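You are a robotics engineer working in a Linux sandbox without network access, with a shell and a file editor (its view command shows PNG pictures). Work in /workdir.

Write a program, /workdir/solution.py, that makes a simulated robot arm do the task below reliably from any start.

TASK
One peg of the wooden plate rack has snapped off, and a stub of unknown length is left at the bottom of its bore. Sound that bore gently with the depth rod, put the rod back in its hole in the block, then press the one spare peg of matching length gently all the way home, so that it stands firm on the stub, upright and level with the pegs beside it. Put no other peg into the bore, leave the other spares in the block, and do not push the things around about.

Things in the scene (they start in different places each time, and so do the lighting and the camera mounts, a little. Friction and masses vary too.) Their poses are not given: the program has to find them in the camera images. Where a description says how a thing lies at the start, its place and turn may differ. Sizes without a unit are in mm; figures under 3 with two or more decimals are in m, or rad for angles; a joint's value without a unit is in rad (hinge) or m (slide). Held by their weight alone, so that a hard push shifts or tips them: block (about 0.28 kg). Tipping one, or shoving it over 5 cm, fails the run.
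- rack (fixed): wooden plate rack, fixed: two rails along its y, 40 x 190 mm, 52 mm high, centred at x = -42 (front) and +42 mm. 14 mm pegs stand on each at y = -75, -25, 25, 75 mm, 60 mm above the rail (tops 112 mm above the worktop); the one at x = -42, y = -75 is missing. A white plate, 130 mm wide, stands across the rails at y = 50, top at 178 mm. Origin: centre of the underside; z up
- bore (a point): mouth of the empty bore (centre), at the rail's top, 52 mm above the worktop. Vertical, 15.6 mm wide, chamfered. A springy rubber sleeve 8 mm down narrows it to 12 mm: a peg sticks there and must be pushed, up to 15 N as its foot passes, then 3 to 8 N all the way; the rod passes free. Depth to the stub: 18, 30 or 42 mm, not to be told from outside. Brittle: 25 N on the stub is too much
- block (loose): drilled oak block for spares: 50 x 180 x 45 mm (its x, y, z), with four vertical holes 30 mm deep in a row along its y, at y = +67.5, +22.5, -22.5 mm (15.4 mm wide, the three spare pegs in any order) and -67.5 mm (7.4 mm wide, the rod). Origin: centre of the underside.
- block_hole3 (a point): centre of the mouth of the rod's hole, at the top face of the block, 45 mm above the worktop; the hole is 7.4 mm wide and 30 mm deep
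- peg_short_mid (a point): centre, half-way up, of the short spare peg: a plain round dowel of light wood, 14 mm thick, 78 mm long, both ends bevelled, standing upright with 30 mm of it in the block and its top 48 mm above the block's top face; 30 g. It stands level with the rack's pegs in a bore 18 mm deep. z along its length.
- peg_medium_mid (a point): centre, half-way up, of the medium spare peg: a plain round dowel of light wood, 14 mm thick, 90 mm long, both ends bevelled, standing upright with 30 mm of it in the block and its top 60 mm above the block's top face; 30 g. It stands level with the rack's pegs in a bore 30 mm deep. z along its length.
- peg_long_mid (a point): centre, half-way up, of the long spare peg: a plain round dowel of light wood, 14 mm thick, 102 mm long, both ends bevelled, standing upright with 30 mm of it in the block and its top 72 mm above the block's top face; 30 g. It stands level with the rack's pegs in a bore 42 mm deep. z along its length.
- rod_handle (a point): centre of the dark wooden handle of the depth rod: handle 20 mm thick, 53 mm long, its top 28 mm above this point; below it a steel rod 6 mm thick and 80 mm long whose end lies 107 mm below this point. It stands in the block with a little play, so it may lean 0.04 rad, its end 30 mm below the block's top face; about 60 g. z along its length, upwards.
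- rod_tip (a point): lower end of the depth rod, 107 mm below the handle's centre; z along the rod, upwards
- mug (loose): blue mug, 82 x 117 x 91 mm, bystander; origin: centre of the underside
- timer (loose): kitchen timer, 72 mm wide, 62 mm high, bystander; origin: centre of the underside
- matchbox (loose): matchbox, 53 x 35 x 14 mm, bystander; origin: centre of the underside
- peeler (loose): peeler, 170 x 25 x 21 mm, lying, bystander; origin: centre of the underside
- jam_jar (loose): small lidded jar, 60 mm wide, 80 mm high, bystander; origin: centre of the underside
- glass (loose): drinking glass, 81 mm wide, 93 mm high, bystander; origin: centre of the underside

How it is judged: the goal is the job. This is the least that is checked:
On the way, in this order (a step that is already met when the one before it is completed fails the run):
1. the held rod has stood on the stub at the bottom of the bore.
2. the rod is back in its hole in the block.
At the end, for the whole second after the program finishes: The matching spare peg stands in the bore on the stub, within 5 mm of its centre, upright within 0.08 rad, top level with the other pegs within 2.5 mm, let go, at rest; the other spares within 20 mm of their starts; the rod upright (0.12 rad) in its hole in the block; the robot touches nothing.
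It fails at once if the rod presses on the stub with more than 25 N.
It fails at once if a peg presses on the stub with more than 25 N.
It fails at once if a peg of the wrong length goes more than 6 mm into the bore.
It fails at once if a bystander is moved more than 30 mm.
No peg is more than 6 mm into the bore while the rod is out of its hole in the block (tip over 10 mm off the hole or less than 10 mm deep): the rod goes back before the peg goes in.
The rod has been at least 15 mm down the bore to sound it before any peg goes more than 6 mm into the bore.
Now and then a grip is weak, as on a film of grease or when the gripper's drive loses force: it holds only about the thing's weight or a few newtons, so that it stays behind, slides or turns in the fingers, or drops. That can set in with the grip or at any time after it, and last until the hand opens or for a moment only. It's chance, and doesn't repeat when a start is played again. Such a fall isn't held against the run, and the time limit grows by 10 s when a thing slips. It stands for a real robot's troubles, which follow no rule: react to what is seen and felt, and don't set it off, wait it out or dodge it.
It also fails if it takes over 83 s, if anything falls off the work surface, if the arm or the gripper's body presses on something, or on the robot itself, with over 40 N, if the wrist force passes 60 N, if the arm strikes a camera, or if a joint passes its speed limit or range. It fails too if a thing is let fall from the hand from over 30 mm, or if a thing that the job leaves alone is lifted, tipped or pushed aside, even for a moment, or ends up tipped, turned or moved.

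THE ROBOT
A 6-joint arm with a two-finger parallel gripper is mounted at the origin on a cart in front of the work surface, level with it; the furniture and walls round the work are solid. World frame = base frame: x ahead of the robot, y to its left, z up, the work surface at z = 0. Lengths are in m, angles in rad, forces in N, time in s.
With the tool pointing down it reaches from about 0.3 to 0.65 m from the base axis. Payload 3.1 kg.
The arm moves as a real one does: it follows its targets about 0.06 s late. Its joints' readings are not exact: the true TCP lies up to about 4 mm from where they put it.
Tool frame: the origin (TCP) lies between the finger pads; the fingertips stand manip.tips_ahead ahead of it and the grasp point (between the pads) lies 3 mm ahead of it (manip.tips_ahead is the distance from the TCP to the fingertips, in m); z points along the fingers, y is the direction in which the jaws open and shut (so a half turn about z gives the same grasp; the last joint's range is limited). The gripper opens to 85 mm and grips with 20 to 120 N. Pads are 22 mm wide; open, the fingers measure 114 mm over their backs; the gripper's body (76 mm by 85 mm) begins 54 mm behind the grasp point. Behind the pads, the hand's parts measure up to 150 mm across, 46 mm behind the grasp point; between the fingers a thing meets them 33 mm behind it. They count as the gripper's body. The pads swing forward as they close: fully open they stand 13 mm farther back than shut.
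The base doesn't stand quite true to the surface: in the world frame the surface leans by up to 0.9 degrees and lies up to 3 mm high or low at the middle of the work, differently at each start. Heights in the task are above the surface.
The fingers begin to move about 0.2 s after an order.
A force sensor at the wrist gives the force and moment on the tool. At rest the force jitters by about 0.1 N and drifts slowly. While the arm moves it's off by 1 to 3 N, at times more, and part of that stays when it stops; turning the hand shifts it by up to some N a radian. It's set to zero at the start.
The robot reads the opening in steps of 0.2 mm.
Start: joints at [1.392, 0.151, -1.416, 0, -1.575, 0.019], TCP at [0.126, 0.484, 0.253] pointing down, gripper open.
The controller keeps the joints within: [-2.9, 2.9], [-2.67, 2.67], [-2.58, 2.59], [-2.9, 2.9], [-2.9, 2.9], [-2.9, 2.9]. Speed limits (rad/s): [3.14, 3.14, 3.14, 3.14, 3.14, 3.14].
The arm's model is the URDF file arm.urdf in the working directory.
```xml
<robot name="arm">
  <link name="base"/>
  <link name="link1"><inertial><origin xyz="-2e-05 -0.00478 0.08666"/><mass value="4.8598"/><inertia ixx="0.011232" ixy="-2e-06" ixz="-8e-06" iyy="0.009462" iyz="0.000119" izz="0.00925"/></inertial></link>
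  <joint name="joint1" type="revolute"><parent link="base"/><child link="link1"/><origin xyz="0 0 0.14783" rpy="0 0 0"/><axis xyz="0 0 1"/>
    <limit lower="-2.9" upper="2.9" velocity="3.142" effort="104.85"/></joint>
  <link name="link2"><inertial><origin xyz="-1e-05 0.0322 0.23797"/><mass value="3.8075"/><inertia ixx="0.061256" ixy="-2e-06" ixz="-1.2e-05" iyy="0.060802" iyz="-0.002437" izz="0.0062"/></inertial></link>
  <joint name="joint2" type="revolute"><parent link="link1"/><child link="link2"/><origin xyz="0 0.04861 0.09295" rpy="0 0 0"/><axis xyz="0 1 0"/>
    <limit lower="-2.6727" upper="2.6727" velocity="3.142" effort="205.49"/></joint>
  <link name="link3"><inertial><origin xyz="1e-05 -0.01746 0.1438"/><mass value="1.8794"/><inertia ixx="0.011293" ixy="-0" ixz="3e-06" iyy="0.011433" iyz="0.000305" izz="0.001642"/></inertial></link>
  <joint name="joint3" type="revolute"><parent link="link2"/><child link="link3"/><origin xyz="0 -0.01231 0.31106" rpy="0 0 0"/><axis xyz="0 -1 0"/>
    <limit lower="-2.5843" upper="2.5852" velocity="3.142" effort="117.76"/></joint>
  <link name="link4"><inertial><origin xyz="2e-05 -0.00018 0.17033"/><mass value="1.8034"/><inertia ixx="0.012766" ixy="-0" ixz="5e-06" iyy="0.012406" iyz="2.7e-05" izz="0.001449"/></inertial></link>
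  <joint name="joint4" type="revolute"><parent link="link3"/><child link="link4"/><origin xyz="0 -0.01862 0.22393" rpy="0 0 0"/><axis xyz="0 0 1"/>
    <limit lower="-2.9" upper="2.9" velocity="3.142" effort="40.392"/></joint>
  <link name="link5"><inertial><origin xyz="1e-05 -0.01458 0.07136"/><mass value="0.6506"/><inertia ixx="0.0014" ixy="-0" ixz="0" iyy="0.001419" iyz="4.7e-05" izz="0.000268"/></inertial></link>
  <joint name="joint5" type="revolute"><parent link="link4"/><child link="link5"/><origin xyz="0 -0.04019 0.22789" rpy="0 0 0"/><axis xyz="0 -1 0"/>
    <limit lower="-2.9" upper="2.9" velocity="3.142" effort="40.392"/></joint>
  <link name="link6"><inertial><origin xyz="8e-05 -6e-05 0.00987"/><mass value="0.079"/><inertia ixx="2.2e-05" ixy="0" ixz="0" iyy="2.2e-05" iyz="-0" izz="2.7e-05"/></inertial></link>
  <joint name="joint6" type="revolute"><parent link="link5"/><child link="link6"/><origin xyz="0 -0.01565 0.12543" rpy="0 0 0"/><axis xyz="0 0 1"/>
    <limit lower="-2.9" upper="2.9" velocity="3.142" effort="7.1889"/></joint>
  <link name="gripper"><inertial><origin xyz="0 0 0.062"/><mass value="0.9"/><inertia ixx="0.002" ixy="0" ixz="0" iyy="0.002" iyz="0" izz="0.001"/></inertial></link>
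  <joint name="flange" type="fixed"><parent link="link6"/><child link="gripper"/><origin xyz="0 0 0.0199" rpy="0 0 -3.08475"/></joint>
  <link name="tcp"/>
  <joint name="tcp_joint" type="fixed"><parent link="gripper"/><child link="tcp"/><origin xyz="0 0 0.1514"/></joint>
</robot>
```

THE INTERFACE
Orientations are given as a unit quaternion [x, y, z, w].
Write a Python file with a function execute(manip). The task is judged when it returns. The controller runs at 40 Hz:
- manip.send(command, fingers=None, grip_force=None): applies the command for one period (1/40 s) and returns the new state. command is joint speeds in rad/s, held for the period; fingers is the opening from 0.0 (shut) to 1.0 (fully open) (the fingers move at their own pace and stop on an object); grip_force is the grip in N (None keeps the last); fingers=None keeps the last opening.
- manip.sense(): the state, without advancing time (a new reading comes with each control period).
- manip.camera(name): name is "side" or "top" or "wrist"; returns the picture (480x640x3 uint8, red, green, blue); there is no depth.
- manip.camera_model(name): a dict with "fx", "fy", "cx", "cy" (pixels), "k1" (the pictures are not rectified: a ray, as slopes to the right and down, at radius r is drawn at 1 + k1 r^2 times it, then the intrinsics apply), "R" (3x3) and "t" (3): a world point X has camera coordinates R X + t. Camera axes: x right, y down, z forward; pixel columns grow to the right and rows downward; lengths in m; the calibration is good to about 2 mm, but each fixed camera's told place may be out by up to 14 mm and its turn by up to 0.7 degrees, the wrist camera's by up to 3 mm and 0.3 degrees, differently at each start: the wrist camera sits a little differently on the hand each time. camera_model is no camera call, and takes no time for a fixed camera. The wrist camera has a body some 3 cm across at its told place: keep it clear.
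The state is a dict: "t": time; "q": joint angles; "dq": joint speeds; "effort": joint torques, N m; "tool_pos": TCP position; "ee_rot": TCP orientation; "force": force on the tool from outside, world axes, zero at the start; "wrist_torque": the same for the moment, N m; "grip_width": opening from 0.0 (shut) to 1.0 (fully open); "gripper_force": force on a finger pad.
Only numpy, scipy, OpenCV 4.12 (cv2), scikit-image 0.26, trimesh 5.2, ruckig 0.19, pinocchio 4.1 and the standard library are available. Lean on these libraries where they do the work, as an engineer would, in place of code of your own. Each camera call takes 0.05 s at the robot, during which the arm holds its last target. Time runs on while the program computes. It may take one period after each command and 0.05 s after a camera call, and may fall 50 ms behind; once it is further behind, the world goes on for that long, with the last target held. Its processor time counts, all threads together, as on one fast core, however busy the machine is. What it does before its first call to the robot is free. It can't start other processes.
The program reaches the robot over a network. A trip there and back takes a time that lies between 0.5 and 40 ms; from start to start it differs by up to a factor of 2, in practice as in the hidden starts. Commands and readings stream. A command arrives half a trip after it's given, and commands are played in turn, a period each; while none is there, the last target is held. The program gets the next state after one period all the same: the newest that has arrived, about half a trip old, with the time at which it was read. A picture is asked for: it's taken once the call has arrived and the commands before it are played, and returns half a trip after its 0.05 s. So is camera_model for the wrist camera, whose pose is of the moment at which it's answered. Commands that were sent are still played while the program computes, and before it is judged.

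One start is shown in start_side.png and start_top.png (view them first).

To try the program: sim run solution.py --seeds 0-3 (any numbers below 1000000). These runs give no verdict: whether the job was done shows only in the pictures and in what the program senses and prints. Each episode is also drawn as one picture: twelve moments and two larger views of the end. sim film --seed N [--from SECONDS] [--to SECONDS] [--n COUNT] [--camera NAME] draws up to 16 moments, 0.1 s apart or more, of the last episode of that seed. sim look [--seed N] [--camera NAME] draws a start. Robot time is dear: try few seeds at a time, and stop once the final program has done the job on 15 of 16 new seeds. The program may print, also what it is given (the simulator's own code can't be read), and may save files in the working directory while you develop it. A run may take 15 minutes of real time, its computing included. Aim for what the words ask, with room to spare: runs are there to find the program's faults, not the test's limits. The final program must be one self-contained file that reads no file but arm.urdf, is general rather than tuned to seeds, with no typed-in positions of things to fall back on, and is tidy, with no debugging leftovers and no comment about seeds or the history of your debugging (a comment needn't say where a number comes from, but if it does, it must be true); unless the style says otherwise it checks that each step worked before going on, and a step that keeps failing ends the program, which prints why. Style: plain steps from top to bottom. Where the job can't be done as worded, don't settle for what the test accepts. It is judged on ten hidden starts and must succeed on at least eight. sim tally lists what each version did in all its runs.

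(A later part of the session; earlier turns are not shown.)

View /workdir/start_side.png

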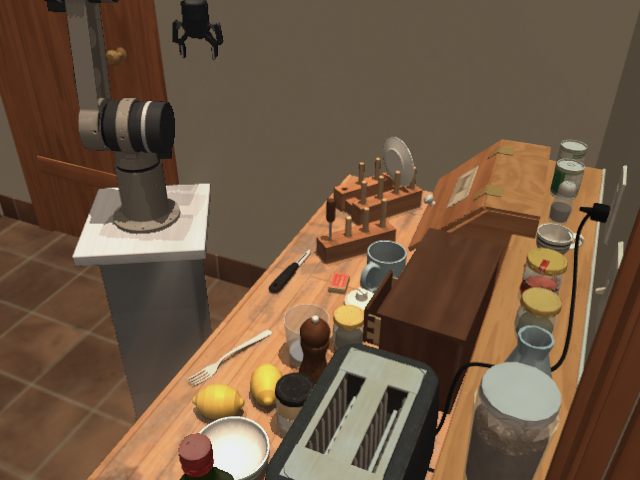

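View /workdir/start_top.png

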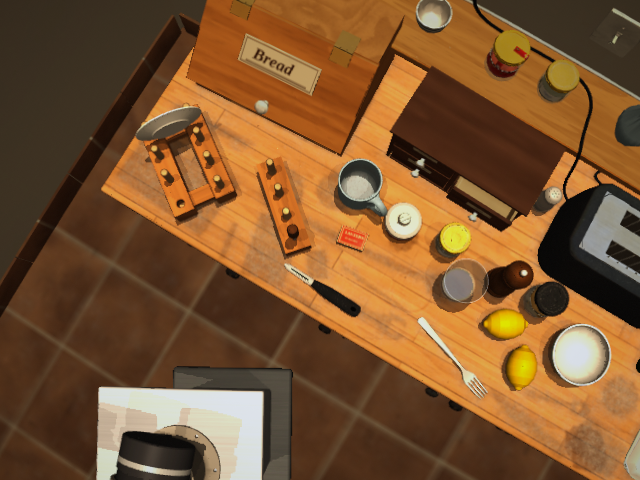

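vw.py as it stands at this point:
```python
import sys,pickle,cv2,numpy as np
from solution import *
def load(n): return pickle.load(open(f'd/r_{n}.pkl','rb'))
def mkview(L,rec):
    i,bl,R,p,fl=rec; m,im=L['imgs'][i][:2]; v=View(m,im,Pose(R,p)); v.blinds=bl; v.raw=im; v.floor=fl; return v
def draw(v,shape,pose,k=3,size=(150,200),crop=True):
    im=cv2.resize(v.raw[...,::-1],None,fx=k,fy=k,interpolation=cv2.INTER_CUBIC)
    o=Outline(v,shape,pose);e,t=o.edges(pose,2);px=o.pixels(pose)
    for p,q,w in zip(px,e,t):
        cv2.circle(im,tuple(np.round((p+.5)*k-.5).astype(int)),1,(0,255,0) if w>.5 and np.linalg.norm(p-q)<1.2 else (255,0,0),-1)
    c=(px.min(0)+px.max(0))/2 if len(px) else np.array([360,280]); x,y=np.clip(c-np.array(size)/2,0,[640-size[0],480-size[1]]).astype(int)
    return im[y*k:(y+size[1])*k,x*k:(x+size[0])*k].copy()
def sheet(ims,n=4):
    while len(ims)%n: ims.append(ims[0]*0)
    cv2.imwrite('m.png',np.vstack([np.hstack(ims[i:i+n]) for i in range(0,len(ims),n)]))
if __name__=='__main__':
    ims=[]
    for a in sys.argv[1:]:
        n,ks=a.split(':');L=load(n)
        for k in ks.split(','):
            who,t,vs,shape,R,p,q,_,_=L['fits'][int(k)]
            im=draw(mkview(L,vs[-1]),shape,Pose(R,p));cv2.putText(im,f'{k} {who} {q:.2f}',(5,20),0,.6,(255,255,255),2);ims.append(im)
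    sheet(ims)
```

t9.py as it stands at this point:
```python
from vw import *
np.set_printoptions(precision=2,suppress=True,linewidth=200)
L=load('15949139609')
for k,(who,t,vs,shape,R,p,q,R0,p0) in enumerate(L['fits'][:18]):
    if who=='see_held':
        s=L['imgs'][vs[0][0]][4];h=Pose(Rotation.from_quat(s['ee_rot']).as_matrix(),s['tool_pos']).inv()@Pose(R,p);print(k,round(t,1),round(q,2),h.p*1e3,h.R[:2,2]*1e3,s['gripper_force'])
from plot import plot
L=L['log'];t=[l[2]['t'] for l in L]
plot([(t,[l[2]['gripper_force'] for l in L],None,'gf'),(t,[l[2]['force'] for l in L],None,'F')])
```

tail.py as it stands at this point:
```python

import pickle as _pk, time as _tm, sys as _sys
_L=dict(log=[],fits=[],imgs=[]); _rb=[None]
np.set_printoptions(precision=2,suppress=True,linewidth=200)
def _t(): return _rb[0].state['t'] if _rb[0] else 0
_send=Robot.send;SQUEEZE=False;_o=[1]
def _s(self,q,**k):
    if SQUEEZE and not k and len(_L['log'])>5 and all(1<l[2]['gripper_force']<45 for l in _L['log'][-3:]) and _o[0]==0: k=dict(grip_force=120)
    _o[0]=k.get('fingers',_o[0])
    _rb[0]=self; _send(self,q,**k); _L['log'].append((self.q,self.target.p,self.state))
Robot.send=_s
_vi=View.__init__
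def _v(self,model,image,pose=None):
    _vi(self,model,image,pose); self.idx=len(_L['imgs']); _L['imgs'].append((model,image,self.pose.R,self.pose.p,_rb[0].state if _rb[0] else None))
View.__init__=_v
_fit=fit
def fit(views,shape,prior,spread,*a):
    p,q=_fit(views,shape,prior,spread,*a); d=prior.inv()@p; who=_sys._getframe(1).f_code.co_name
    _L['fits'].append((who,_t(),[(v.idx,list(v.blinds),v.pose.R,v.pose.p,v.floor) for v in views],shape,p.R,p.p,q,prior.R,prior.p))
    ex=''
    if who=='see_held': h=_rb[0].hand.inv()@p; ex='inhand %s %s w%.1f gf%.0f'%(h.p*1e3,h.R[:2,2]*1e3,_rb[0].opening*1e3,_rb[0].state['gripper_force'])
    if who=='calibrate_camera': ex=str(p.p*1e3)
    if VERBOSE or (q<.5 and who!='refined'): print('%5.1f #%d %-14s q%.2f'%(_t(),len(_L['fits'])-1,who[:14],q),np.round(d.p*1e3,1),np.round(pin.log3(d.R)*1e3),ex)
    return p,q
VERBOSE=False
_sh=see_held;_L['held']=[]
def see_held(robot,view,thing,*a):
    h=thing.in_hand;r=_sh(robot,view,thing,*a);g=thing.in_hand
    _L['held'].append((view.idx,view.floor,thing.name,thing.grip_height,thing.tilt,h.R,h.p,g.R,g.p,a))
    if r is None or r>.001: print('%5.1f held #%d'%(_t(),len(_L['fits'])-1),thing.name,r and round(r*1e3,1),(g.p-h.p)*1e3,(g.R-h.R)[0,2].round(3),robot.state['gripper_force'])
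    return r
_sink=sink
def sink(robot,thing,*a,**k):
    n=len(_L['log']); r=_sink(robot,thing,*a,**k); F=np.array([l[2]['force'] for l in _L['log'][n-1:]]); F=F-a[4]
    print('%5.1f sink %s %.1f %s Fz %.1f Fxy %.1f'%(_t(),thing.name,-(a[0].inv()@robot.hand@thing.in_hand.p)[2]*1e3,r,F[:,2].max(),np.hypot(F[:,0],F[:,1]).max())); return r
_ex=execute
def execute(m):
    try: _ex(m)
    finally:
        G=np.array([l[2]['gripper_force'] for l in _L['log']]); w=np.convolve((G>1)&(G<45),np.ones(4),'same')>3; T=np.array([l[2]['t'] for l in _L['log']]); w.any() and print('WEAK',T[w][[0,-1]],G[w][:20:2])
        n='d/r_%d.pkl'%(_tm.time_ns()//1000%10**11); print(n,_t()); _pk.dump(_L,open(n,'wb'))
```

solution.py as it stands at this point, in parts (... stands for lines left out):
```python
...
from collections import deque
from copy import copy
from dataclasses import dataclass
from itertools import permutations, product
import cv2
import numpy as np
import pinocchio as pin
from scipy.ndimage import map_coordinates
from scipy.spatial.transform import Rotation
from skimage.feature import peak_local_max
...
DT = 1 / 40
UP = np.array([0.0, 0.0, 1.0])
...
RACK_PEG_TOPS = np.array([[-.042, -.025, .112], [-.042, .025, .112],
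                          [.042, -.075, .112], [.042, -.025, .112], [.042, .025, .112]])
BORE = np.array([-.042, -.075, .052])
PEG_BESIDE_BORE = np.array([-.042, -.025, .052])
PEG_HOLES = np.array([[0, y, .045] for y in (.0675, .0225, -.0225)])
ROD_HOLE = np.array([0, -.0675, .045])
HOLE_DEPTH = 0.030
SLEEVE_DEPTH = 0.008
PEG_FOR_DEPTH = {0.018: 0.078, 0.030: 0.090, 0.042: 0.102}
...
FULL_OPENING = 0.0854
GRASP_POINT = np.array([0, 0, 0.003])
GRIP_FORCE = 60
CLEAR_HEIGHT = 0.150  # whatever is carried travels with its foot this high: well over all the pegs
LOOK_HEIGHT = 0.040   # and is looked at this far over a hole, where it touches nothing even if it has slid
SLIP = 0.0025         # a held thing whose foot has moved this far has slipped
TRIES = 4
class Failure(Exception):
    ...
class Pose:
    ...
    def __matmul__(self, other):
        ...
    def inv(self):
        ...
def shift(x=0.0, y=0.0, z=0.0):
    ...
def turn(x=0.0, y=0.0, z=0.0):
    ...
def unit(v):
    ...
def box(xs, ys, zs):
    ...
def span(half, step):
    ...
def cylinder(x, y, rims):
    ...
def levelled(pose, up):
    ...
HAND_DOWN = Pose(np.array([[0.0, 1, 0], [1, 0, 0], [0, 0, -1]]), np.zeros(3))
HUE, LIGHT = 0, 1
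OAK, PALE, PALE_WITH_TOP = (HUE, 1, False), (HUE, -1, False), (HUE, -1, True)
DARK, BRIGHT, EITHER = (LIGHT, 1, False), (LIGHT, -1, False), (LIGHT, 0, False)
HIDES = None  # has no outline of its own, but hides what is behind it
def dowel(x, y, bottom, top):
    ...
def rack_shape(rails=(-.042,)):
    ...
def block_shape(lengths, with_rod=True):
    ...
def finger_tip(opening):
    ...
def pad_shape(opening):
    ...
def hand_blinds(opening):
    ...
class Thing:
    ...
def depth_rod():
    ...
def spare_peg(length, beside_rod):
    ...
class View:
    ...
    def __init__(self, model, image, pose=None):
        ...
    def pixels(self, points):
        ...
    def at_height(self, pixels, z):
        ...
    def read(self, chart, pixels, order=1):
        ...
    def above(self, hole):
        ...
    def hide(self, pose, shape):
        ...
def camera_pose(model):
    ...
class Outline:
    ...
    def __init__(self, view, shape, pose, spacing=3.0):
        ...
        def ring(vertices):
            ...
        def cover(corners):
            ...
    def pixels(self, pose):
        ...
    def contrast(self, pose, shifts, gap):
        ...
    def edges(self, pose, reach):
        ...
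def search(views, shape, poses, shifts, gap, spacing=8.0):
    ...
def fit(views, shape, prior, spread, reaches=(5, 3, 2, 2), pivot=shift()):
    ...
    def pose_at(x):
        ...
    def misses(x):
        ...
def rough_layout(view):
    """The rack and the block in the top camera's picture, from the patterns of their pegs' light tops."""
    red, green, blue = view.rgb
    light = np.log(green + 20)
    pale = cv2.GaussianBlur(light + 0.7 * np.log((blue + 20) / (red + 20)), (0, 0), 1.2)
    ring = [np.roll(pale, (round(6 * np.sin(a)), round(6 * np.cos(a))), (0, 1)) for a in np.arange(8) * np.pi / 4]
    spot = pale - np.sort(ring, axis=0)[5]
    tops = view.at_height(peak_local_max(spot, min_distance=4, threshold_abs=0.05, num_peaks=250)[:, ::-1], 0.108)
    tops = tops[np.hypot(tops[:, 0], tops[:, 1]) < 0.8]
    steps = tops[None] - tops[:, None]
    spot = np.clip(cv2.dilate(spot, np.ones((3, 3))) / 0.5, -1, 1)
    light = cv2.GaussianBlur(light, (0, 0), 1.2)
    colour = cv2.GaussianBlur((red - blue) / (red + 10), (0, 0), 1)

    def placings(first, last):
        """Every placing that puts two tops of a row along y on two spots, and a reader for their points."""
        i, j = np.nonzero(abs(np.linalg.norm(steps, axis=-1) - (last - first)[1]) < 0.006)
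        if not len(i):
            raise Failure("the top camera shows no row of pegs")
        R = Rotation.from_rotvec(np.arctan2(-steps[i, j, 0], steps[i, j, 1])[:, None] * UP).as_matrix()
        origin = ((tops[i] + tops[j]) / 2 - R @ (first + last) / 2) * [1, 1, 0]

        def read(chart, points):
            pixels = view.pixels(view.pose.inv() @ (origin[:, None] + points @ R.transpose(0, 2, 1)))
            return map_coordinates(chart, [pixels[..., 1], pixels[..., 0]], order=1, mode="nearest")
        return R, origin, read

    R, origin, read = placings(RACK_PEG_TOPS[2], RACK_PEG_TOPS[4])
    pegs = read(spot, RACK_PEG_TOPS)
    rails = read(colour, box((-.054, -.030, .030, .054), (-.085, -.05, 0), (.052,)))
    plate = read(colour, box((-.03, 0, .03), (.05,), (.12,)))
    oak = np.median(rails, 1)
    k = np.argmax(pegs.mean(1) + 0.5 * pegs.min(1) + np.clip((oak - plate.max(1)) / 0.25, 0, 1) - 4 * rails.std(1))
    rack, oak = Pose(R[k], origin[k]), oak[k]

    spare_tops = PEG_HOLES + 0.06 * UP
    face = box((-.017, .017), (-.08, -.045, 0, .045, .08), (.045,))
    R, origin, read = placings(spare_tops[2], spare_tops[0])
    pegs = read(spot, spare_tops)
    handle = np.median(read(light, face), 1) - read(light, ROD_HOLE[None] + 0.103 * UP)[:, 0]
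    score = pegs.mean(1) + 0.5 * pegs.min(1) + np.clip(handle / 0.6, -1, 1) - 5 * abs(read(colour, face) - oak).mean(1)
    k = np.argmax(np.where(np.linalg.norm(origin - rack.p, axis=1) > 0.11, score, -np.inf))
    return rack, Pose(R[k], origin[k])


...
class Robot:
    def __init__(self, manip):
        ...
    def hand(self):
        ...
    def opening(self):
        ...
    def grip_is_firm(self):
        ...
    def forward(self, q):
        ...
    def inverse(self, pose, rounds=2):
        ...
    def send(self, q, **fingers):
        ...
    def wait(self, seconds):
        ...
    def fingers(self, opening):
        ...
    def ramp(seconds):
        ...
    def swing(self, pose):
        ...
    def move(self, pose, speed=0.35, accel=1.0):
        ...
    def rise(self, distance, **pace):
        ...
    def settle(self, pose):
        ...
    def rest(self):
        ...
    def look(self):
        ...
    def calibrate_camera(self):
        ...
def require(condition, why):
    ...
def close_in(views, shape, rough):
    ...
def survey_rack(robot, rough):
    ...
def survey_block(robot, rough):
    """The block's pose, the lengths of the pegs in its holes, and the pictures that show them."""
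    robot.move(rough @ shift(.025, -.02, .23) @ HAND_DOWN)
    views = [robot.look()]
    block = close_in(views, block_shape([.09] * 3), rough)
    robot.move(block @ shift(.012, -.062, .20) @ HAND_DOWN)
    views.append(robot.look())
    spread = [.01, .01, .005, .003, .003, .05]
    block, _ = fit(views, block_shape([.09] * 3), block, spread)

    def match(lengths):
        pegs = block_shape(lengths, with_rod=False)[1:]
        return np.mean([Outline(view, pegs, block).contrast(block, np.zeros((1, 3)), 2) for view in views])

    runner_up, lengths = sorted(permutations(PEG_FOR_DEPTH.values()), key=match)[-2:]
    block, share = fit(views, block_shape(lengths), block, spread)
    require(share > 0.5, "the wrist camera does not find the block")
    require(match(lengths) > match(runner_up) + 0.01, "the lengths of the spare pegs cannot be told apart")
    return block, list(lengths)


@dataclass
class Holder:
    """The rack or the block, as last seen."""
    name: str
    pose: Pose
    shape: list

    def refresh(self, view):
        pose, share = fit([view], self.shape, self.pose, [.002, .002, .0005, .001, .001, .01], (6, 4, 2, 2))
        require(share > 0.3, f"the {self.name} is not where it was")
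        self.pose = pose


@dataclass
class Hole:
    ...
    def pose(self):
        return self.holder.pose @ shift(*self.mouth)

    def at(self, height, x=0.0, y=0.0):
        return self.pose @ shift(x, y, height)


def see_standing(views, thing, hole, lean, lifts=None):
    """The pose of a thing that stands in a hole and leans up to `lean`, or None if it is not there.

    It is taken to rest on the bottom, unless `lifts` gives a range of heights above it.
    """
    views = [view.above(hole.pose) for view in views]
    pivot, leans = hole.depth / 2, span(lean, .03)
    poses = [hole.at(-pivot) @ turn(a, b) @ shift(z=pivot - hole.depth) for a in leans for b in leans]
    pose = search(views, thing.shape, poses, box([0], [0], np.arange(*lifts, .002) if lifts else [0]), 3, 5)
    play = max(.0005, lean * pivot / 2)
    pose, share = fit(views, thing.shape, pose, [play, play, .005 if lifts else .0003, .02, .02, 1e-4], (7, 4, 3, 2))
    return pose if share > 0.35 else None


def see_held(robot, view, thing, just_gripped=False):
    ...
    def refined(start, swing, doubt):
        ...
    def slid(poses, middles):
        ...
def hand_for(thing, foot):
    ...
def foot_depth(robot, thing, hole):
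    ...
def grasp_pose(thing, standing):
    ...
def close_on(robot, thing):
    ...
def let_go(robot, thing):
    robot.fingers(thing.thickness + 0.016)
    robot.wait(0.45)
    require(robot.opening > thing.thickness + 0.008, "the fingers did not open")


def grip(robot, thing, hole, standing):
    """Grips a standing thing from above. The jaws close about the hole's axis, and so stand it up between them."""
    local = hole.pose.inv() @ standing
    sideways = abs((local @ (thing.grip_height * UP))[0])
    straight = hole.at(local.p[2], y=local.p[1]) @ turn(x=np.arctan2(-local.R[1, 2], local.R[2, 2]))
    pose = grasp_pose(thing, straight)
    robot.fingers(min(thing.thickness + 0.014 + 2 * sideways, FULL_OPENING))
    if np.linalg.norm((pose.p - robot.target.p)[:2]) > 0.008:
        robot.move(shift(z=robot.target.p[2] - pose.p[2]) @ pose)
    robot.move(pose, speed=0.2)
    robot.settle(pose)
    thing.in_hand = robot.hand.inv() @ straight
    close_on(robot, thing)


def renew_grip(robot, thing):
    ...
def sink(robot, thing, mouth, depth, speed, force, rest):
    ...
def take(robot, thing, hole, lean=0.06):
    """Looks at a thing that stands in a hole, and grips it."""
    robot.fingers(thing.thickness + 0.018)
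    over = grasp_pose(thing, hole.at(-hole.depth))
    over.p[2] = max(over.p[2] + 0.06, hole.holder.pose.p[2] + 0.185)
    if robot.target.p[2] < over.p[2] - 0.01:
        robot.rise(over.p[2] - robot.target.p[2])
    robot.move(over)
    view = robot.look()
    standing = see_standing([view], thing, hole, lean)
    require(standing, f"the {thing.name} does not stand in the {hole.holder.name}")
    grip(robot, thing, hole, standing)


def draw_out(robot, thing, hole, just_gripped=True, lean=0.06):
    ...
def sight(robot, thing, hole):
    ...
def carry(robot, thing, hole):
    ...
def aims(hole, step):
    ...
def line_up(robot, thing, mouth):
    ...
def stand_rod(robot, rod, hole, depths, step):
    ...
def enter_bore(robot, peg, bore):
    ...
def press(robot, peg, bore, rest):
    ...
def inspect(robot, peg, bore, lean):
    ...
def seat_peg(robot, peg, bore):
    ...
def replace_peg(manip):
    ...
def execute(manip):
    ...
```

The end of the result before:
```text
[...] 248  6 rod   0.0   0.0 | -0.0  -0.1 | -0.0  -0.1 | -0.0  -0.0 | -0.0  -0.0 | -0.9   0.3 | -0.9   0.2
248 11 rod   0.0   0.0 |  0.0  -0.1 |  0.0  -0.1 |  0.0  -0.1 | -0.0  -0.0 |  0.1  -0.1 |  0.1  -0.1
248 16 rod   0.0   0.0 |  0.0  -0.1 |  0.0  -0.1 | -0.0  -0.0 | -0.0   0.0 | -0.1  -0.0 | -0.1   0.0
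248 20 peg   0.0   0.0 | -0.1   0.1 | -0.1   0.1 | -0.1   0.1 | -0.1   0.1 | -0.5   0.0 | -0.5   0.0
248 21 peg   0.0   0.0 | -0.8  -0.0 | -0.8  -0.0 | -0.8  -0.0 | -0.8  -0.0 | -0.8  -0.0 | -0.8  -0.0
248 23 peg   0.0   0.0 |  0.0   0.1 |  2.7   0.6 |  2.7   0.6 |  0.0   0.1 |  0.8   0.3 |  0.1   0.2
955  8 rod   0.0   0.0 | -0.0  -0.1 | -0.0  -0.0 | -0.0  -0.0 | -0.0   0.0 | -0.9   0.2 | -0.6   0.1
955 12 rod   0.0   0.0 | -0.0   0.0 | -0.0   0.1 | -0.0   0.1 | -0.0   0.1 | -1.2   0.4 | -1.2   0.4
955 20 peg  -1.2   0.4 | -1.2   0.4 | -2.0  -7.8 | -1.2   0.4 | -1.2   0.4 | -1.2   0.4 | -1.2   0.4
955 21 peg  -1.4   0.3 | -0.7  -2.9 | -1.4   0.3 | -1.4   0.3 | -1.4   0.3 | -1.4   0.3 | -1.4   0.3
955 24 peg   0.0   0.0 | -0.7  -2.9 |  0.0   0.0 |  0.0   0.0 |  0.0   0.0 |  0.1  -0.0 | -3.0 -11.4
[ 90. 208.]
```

```bash
cd /workdir; for s in $(seq 100 147); do sim look --seed $s --camera top; done | awk '{print $2}' > looks.txt; cat > t11.py <<'E'
from vw import *
import glob
np.set_printoptions(precision=2,suppress=True,linewidth=220)
for f in sorted(glob.glob('d/r_*'))[2:]:
    L=pickle.load(open(f,'rb'));F=L['fits'];vs=[mkview(L,r) for r in F[2][2]];b=Pose(F[2][4],F[2][5])
    sc=sorted(np.mean([Outline(v,block_shape(l,False)[1:],b).contrast(b,np.zeros((1,3)),2) for v in vs]) for l in permutations((.078,.09,.102)))
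    print(np.array(sc[-3:]),'rack',round(F[1][6],2),'blk',round(F[3][6],2),'refresh',np.array([x[6] for x in F if x[0]=='refresh']),'stand',np.array([x[6] for x in F if x[0]=='see_standing']))
m=L['imgs'][0][0];ims=[]
for f in open('looks.txt').read().split():
    im=cv2.imread(f);v=View(m,im[...,::-1]);r,b=rough_layout(v)
    for P,c in((r@RACK_PEG_TOPS,(0,255,0)),(r@BORE[None],(255,0,0)),(b@(PEG_HOLES+.06*UP),(0,255,0)),(b@(ROD_HOLE+.1*UP)[None],(255,0,0))):
        for p in v.pixels(v.pose.inv()@P): cv2.circle(im,tuple(p.round().astype(int)),6,c,1)
    ims.append(im[100:310,130:390])
sheet(ims,8)
E
python t11.py
```

View /workdir/m.png

```text
[0.82 0.82 0.98] rack 0.86 blk 0.91 refresh [0.78 0.77 0.87 0.85 0.85 0.77 0.67] stand [0.95 0.95 0.72 0.54]
[0.8  0.86 0.93] rack 0.8 blk 0.96 refresh [0.79 0.78 0.91 0.84 0.91 0.78 0.43 0.44] stand [0.88 0.89 0.73 0.63 0.52]
[0.8  0.85 0.99] rack 0.71 blk 0.93 refresh [0.61 0.62 0.88 0.89 0.88 0.64 0.41 0.42 0.41] stand [0.99 1.   0.67 0.36 0.59 0.54]
[0.74 0.83 0.9 ] rack 0.8 blk 0.83 refresh [0.69 0.7  0.74 0.66 0.77 0.67 0.5  0.5  0.49 0.51] stand [1.   1.   0.57 0.52 0.57 0.52 0.54]
[0.85 0.91 0.96] rack 0.77 blk 0.79 refresh [0.71 0.75 0.68 0.7  0.65 0.  ] stand [0.91 0.9  0.79]
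[0.75 0.83 0.91] rack 0.81 blk 0.83 refresh [0.68 0.71 0.74 0.68 0.77 0.69] stand [1.   1.   0.57 0.55 0.72]
[0.83 0.94 0.99] rack 0.78 blk 0.91 refresh [0.76 0.76 0.9  0.83 0.88 0.77] stand [1.   1.   0.77 0.81 0.7 ]
[0.8  0.84 0.98] rack 0.72 blk 0.94 refresh [0.62 0.63 0.89 0.9  0.91 0.65] stand [0.98 1.   0.81 0.83 0.61 0.67]
[0.8  0.85 0.95] rack 0.72 blk 0.92 refresh [0.76 0.75 0.86 0.83 0.84 0.75] stand [1.   1.   0.94 0.76 0.63]
[0.77 0.8  0.95] rack 0.82 blk 0.95 refresh [0.77 0.77 0.9  0.89 0.9  0.77] stand [1.   1.   0.56 0.72 0.77]
[0.85 0.91 0.96] rack 0.77 blk 0.78 refresh [0.71 0.73 0.66 0.7  0.64 0.68] stand [0.91 0.9  0.74 0.67 0.64]
[0.7  0.71 0.85] rack 0.7 blk 0.85 refresh [0.68 0.62 0.8  0.85 0.82 0.62] stand [1.   0.98 0.82 0.85 0.68 0.61]
[0.8  0.82 0.98] rack 0.88 blk 0.96 refresh [0.75 0.74 0.94 0.91 0.91 0.76] stand [1.   1.   0.8  0.92 0.77]
[0.82 0.9  0.92] rack 0.84 blk 0.93 refresh [0.74 0.73 0.92 0.91 0.93 0.72] stand [0.99 0.98 0.77 0.69 0.78]
```

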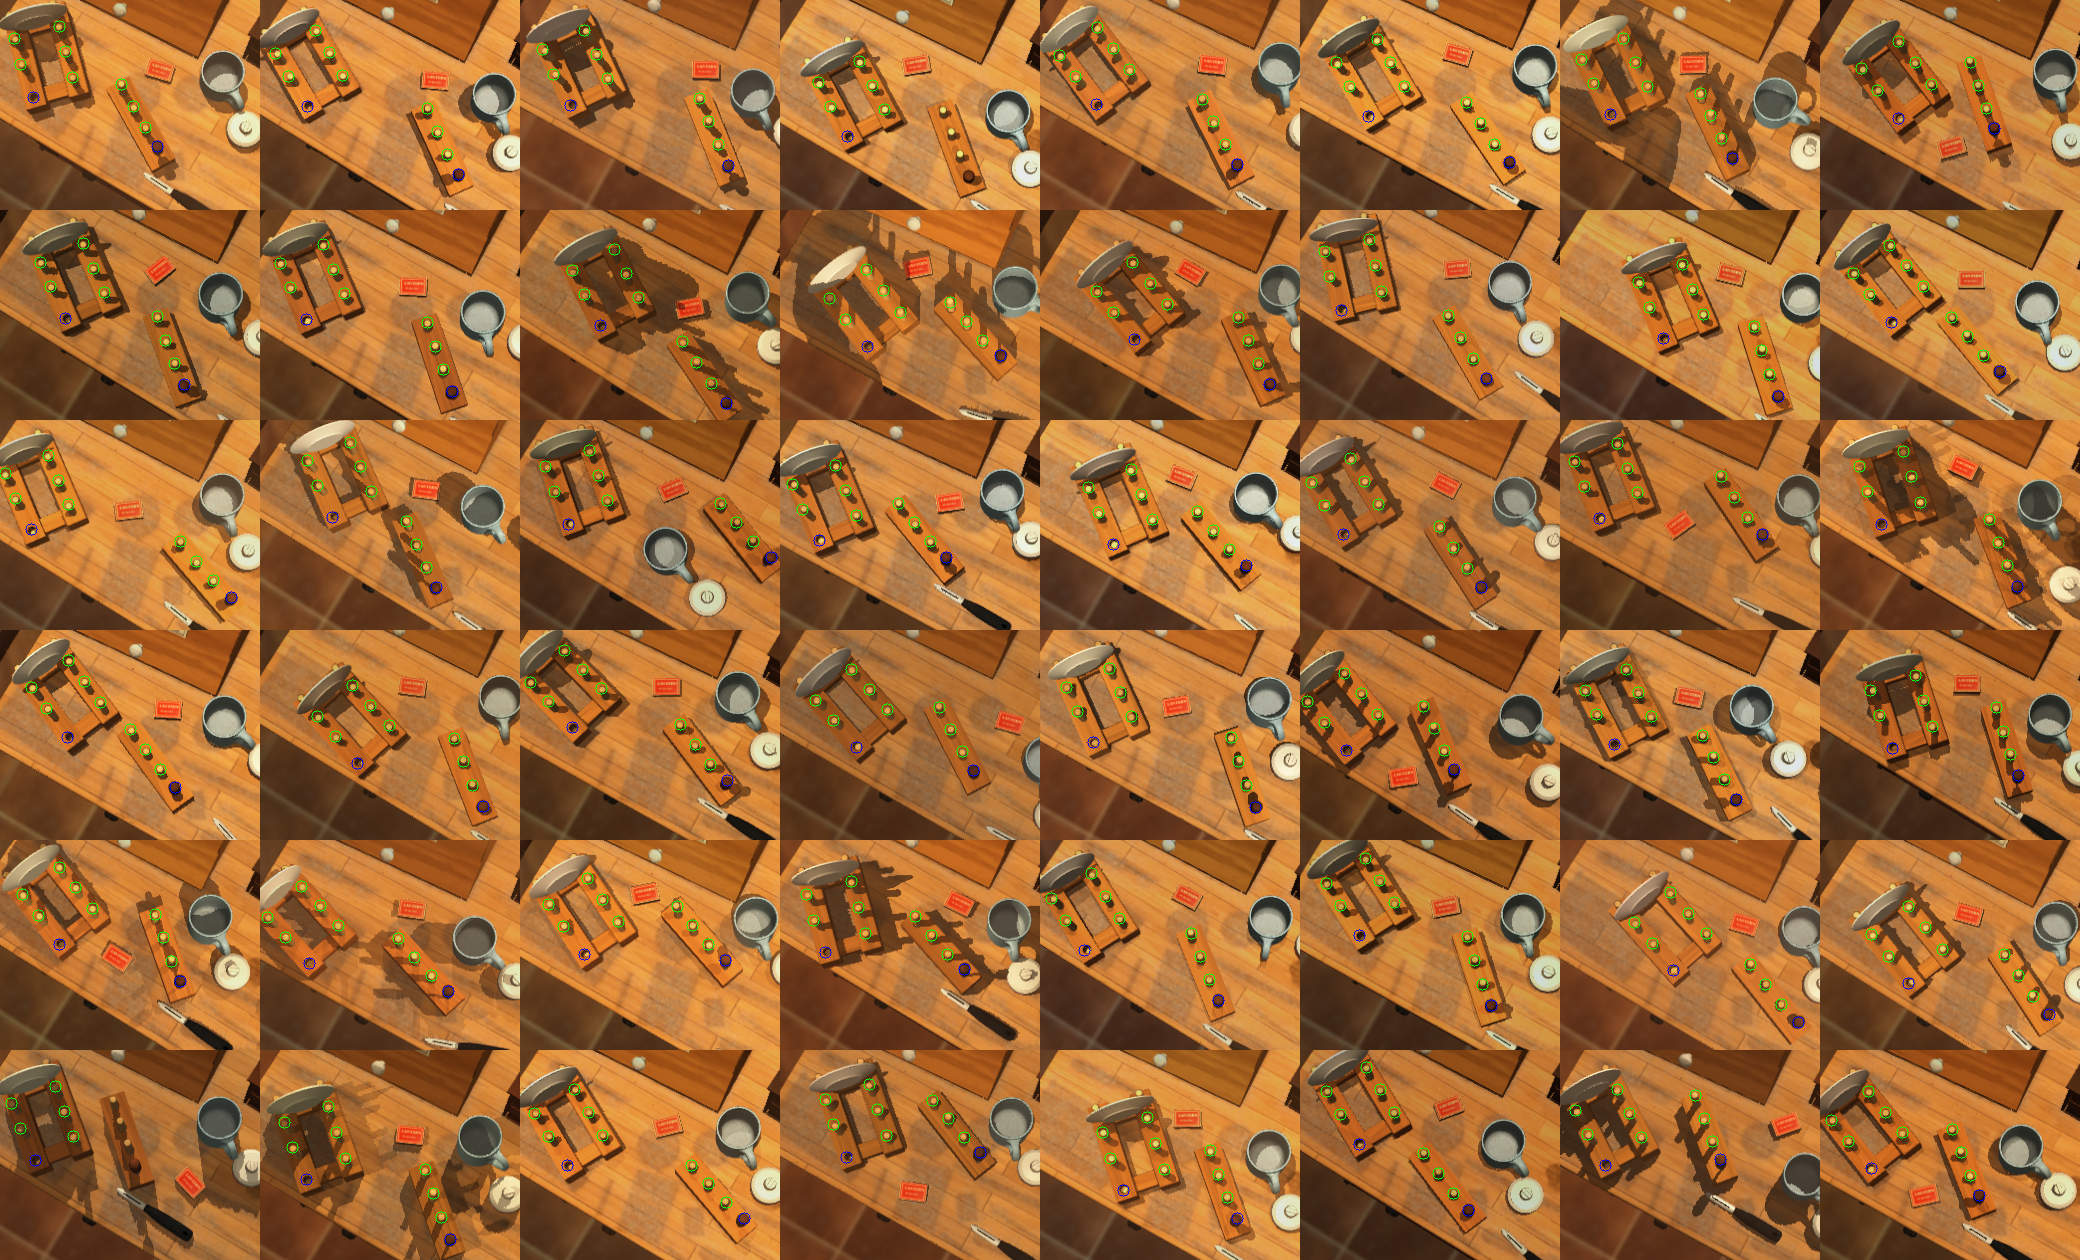

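```bash
cd /workdir; cat > t12.py <<'E'
from vw import *
import glob,solution,inspect as I
np.set_printoptions(precision=2,suppress=True,linewidth=220)
for f in sorted(glob.glob('d/r_*'))[2:]:
    L=pickle.load(open(f,'rb'));F=L['fits'];vs=[mkview(L,r) for r in F[2][2]];b=Pose(F[2][4],F[2][5])
    T=np.zeros((3,3))
    for i,h in enumerate(PEG_HOLES):
        for j,l in enumerate((.078,.09,.102)):
            p=b@shift(*h)@shift(z=-.03);sh=spare_peg(l,False).shape
            for v in vs:
                v.floor=p.p[2]+l-.004
                o=Outline(v,sh,p,2);T[i,j]+=o.contrast(p,box(span(.0005,.0005),span(.0005,.0005),[0]),1.5).max()/2
    sc=sorted((T[[0,1,2],list(p)].mean(),p) for p in permutations(range(3)));print(np.array([s for s,_ in sc[-3:]]),sc[-1][1],T.ravel())
src=I.getsource(solution.rough_layout).replace("    return rack, Pose","    o=np.argsort(-score)[:5];print(np.c_[score[o],origin[o,:2],R[o,0,1],pegs[o],handle[o],abs(read(colour,face)-oak).mean(1)[o],np.linalg.norm(origin - rack.p, axis=1)[o]],len(tops),rack.p)\n    return rack, Pose")
exec(src)
m=L['imgs'][0][0];fs=open('looks.txt').read().split()
for i in (3,40): rough_layout(View(m,cv2.imread(fs[i])[...,::-1]))
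E
python t12.py
```

```text
[0.6  0.6  0.82] (2, 0, 1) [0.47 0.49 0.49 0.99 0.66 0.32 0.64 0.99 0.15]
[0.45 0.55 0.62] (0, 2, 1) [0.49 0.43 0.24 0.54 0.75 0.86 0.34 0.52 0.06]
[0.53 0.7  0.81] (2, 1, 0) [0.49 0.49 0.47 0.95 0.97 0.63 0.98 0.16 0.  ]
[0.29 0.32 0.35] (0, 1, 2) [0.29 0.31 0.28 0.4  0.53 0.45 0.06 0.15 0.23]
[0.7  0.7  0.81] (1, 0, 2) [0.49 0.47 0.41 0.97 0.62 0.18 0.26 0.73 0.99]
[0.3  0.32 0.34] (0, 1, 2) [0.28 0.31 0.28 0.42 0.52 0.48 0.06 0.14 0.23]
[0.57 0.81 0.83] (1, 2, 0) [0.5  0.5  0.48 0.62 0.97 1.   1.   0.22 0.07]
[0.52 0.69 0.81] (2, 1, 0) [0.5  0.49 0.47 0.96 0.96 0.59 0.98 0.14 0.02]
[0.56 0.58 0.67] (1, 0, 2) [0.49 0.48 0.4  0.88 0.61 0.29 0.19 0.4  0.64]
[0.5  0.53 0.68] (2, 0, 1) [0.41 0.47 0.49 0.95 0.66 0.3  0.36 0.61 0.16]
[0.69 0.72 0.81] (1, 0, 2) [0.49 0.47 0.41 0.97 0.61 0.19 0.27 0.78 0.98]
[0.52 0.66 0.78] (2, 1, 0) [ 0.46  0.45  0.43  0.95  0.93  0.55  0.98  0.19 -0.02]
[0.49 0.5  0.72] (2, 0, 1) [0.36 0.41 0.44 0.86 0.64 0.24 0.42 0.86 0.19]
[0.63 0.76 0.79] (0, 1, 2) [0.48 0.46 0.39 0.87 0.94 0.55 0.43 0.62 0.95]
[[ 1.02  0.75 -0.02 -0.04  0.71  0.    0.93  1.22  0.11  0.22]
 [ 0.74  0.4  -0.57  1.    0.78  0.19  0.38  1.3   0.16  0.55]
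 [ 0.73  0.51 -0.42 -0.84  0.37 -0.06  1.    1.64  0.14  0.39]
 [ 0.72  0.44 -0.57 -1.    0.38  0.19  0.78  0.83  0.16  0.54]
 [ 0.68  0.2  -0.5   0.71  1.    1.    0.63  0.17  0.16  0.56]] 186 [ 0.52 -0.04 -0.  ]
[[ 1.25  0.45 -0.62 -1.    0.35  0.27  0.57  0.76  0.06  0.65]
 [ 1.18  0.78 -0.01 -0.09  0.55  0.02  0.81  0.72  0.06  0.21]
 [ 1.1   0.46 -0.49 -0.59  0.64 -0.12  1.    0.81  0.07  0.52]
 [ 1.08  0.27 -0.43 -0.77  1.    1.    1.   -0.04  0.07  0.53]
 [ 1.07  0.36 -0.62 -0.99  0.44  0.45  0.32  0.96  0.1   0.67]] 182 [ 0.57  0.02 -0.  ]
```

```bash
cd /workdir; python - <<'E'
s=open('solution.py').read()
def rep(a,b):
    global s
    assert s.count(a)==1,a
    s=s.replace(a,b)
rep("(last - first)[1]) < 0.006)","(last - first)[1]) < 0.009)")
rep('''    """The block's pose, the lengths of the pegs in its holes, and the pictures that show them."""''','''    """The block's pose, and the lengths of the pegs in its holes."""''')
rep('''    robot.move(block @ shift(.012, -.062, .20) @ HAND_DOWN)
    views.append(robot.look())
''','''    for place in ((.022, .04, .21), (.012, -.062, .20)):
        robot.move(block @ shift(*place) @ HAND_DOWN)
        views.append(robot.look())
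''')
rep("match(runner_up) + 0.01","match(runner_up) + 0.02")
rep('''        require(share > 0.3, f"the {self.name} is not where it was")
        self.pose = pose''','''        if share > 0.3:
            self.pose = pose''')
rep("    def refresh(self, view):\n",'    def refresh(self, view):\n        """Corrects the pose from a close picture, if that shows enough of it."""\n')
rep("thing.thickness + 0.014 + 2 * sideways","thing.thickness + 0.010 + 2 * sideways")
rep("robot.fingers(thing.thickness + 0.016)","robot.fingers(thing.thickness + 0.011)")
rep("robot.opening > thing.thickness + 0.008","robot.opening > thing.thickness + 0.006")
open('solution.py','w').write(s)
t=open('t11.py').read()
open('t13.py','w').write(t[:t.index("for f in sorted")]+"L=load('15949139609')\n"+t[t.index("m=L['imgs']"):].replace("    ims.append(im","    print(np.r_[r.p[:2],r.R[0,1],b.p[:2],b.R[0,1]],end='');ims.append(im"))
t=open('tail.py').read()
t=t.replace("_ex=execute","""_sb=survey_block
def survey_block(robot,rough):
    b,l=_sb(robot,rough);vs=[]
    for i,bl,R,p,_ in _L['fits'][-1][2]:
        v=View.__new__(View);_vi(v,*_L['imgs'][i][:2],Pose(R,p));v.blinds=bl;vs.append(v)
    _L['survey']=(vs,b);print('lengths',l);return b,l
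_ex=execute""").replace("        G=np","""        if 'survey' in _L:
            vs,b=_L.pop('survey');print('margins',np.array(sorted(np.mean([Outline(v,block_shape(l,False)[1:],b).contrast(b,np.zeros((1,3)),2) for v in vs]) for l in permutations((.078,.09,.102)))[-3:]))
        G=np""")
open('tail.py','w').write(t)
E
python t13.py
cat > inject.py <<'E'

# development only: loosen the fingers to mimic a grip that holds nothing, until the next finger order
_n={'draw':0,'press':0}
_do=draw_out
def _loose(robot,thing): robot.send(robot.q,fingers=(thing.thickness+LOOSE)/FULL_OPENING); robot.wait(.3)
def draw_out(robot,thing,hole,**k):
    _n['draw']+=1
    if _n['draw'] in FAULTS: print('inject',_n['draw']); _loose(robot,thing)
    return _do(robot,thing,hole,**k)
_pr=press
def press(robot,peg,bore,rest):
    _n['press']+=1
    if _n['press']==1 and 'p' in FAULTS: print('inject press'); sink(robot,peg,bore.pose,.0065,.004,2,rest); _loose(robot,peg)
    return _pr(robot,peg,bore,rest)
LOOSE=.0005
E
(cat solution.py tail.py inject.py; echo "FAULTS=(1,2,3,'p')") > dev.py; sim run dev.py --seeds 7,111,140
```

```text
[ 0.61  0.03  0.96  0.48 -0.15  0.87][ 0.59  0.03  0.85  0.43 -0.23  0.91][ 0.6   0.01  0.9   0.45 -0.25  0.93][ 0.54 -0.02  0.88  0.43 -0.22  0.93][ 0.6   0.02  0.79  0.45 -0.23  0.89][ 0.57 -0.01  0.86  0.45 -0.24  0.83][ 0.58  0.02  0.88  0.46 -0.18  0.9 ][ 0.57 -0.02  0.79  0.51 -0.19  0.95][ 0.59 -0.02  0.91  0.43 -0.21  0.93][ 0.59  0.02  0.91  0.42 -0.23  0.94][ 0.58 -0.04  0.89  0.39 -0.23  0.83][ 0.53 -0.04  0.77  0.47 -0.25  0.76][ 0.55 -0.05  0.77  0.43 -0.29  0.92][ 0.6   0.01  0.97  0.44 -0.2   0.86][ 0.55 -0.09  0.92  0.41 -0.27  0.95][ 0.58 -0.01  0.77  0.44 -0.18  0.75][ 0.59  0.05  0.92  0.42 -0.27  0.76][ 0.61 -0.03  0.91  0.44 -0.19  0.92][ 0.6   0.01  0.93  0.49 -0.31  0.76][ 0.57  0.03  0.91  0.49 -0.16  0.76][ 0.56 -0.03  0.91  0.47 -0.23  0.77][ 0.58  0.04  0.85  0.44 -0.19  0.84][ 0.61  0.03  0.92  0.53 -0.23  0.84][ 0.6  -0.01  0.94  0.45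 -0.23  0.93][ 0.59 -0.    0.79  0.45 -0.18  0.8 ][ 0.54 -0.05  0.73  0.43 -0.28  0.93][ 0.61  0.04  0.71  0.46 -0.23  0.79][ 0.57 -0.01  0.74  0.49 -0.22  0.89][ 0.58  0.01  0.9   0.43 -0.27  0.95][ 0.57  0.04  0.77  0.49 -0.15  0.9 ][ 0.58  0.01  0.88  0.44 -0.19  0.89][ 0.57 -0.04  0.94  0.48 -0.24  0.95][ 0.6   0.02  0.78  0.49 -0.2   0.94][ 0.56  0.04  0.72  0.46 -0.2   0.74][ 0.58  0.    0.81  0.52 -0.23  0.77][ 0.58  0.01  0.96  0.5  -0.19  0.76][ 0.59  0.04  0.84  0.46 -0.2   0.93][ 0.61  0.01  0.83  0.45 -0.22  0.95][ 0.55 -0.08  0.75  0.41 -0.29  0.8 ][ 0.52 -0.04  0.78  0.42 -0.27  0.82][ 0.59  0.04  0.93  0.54 -0.12  0.95][ 0.55  0.01  0.94  0.41 -0.22  0.94][ 0.58  0.03  0.85  0.43 -0.26  0.74][ 0.59 -0.03  0.94  0.55 -0.22  0.77][ 0.53 -0.06  0.94  0.44 -0.23  0.93][ 0.62  0.01  0.84  0.45 -0.16  0.8 ][ 0.58  0.03  0.88  0.55 -0.17  0.93][ 0.57  0.03  0.76  0.48 -0.16  0.93]seed 7: ran (64.25 s, 0.95 s of it while the program computed)
  peaks (forces smoothed over 0.04 s; joint_speed as a share of its limit): {'wrist_N': 14.48, 'joint_speed': 0.48}
  printed:
    lengths [0.102, 0.078, 0.09]
    inject 1
     10.2 held #6 rod 10.6 [-0.   -0.32 10.59] 0.0 0.0031043351270909625
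    The rod slipped on its way out of the block; gripping it again.
     11.2 sink rod 30.5 False Fz 0.6 Fxy 0.5
     11.6 held #7 rod 1.8 [-0.09 -0.14 -1.78] 0.001 0.0
     13.0 held #9 rod 11.3 [ 0.02  0.29 11.35] -0.0 4.785024977463763
    The rod slipped on its way out of the block; gripping it again.
     14.0 sink rod 29.8 False Fz 1.1 Fxy 1.4
     23.0 sink rod 18.4 True Fz 3.9 Fxy 0.4
    The bore is 18 mm deep.
    inject 2
     24.4 held #20 rod 8.3 [ 0.01 -0.06  8.34] 0.0 0.0
    The rod slipped on its way out of the rack; gripping it again.
     25.4 sink rod 19.6 False Fz 0.8 Fxy 0.6
     25.8 held #21 rod 3.6 [-0.09 -0.11 -3.64] 0.0 0.0
     35.5 sink rod 29.4 True Fz 3.9 Fxy 0.6
    inject 3
     41.9 held #35 peg 39.9 [ 0.05 -0.35 39.85] 0.0 0.0
    The peg slipped on its way out of the block; gripping it again.
     44.8 sink peg 30.4 False Fz 1.4 Fxy 0.8
     49.7 held #39 peg 1.1 [0.12 0.24 0.17] 0.007 58.35488744080067
     55.1 sink peg 5.1 False Fz 0.2 Fxy 0.4
    inject press
     55.4 sink peg 6.5 False Fz -0.2 Fxy 0.6
     56.6 sink peg 13.1 False Fz 0.3 Fxy 0.6
    The peg did not pass the sleeve cleanly; gripping it again.
     59.3 sink peg 23.7 True Fz 14.0 Fxy 1.9
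    The peg stands -1.1 mm against its neighbour and leans 0.007 rad.
    Done: the peg is home.
    margins [0.77 0.81 0.96]
    WEAK [12.34 14.53] [6.66 5.09 4.86 4.83 4.55 4.24 4.05 3.97 3.95 3.94]
    d/r_16618497449.pkl 62.5917
seed 111: ran (67.48 s, 0.69 s of it while the program computed)
  peaks (forces smoothed over 0.04 s; joint_speed as a share of its limit): {'wrist_N': 14.4, 'joint_speed': 0.48}
  printed:
    lengths [0.102, 0.09, 0.078]
    inject 1
     10.2 held #6 rod 10.1 [-0.   -0.59 10.07] 0.0 0.0017172920161101501
    The rod slipped on its way out of the block; gripping it again.
     11.2 sink rod 30.5 False Fz 0.7 Fxy 0.6
     11.6 held #7 rod 1.9 [-0.09 -0.12 -1.91] 0.001 0.0008907406618163805
     22.8 sink rod 42.9 True Fz 4.4 Fxy 0.8
    The bore is 42 mm deep.
    inject 2
     24.3 held #17 rod 12.8 [ 0.02 -0.01 12.8 ] -0.0 0.0014312484927359037
    The rod slipped on its way out of the rack; gripping it again.
     25.3 sink rod 44.0 False Fz 0.4 Fxy 0.7
     35.9 sink rod 32.1 True Fz 4.6 Fxy 0.7
    inject 3
    The peg slipped on its way out of the block; gripping it again.
     45.1 sink peg 29.7 False Fz 0.6 Fxy 0.6
     49.6 held #35 peg 1.2 [-0.06  0.15  0.04] 0.004 58.35079944517929
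     52.4 held #38 peg 1.2 [-0.93  0.    0.72] 0.011 58.3487813587999
     55.1 sink peg 5.1 False Fz 0.3 Fxy 0.7
    inject press
     55.4 sink peg 6.6 False Fz 0.2 Fxy 1.1
     56.6 sink peg 13.2 False Fz 0.5 Fxy 0.5
     56.9 held #42 peg 4.2 [ 0.08  0.04 -4.2 ] -0.0 0.0007809815087966854
    The peg did not pass the sleeve cleanly; gripping it again.
     58.3 sink peg 13.0 False Fz 7.2 Fxy 1.5
     62.7 sink peg 43.5 True Fz 14.1 Fxy 2.3
    The peg stands +1.4 mm against its neighbour and leans 0.005 rad.
    Done: the peg is home.
    margins [0.79 0.84 0.96]
    d/r_16619834728.pkl 65.9917
seed 140: ran (27.07 s, 0.62 s of it while the program computed)
  peaks (forces smoothed over 0.04 s; joint_speed as a share of its limit): {'wrist_N': 5.63, 'joint_speed': 0.47}
  printed:
    lengths [0.078, 0.09, 0.102]
    inject 1
     10.3 held #5 rod 3.7 [-0.02 -0.9   3.6 ] 0.0 0.0
    The rod slipped on its way out of the block; gripping it again.
     11.2 sink rod 30.1 False Fz 0.6 Fxy 0.4
     11.5 held #8 rod 6.7 [-4.02 -0.02 -5.32] 0.039 0.0
     22.2 sink rod 37.7 True Fz 4.9 Fxy 1.1
    The bore is 42 mm deep.
    inject 2
     23.7 held #25 rod 17.9 [-15.38  -0.01  -9.24] 0.163 0.0
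    The rod slipped on its way out of the rack; gripping it again.
     24.7 sink rod 39.0 False Fz 0.7 Fxy 0.4
     25.1 held #28 rod 42.3 [-1.52  0.06 42.24] 0.0 0.0
    Stopped: the fingers did not close on the rod
    margins [0.83 0.9  0.98]
    WEAK [ 9.31 25.73] [6.38 4.23 1.87 1.42]
    d/r_16525599022.pkl 25.7583
seed 7 drawn, picture: /workdir/pics/film_47_7.png
seed 111 drawn, picture: /workdir/pics/film_47_111.png
seed 140 drawn, picture: /workdir/pics/film_47_140.png
3 run
```

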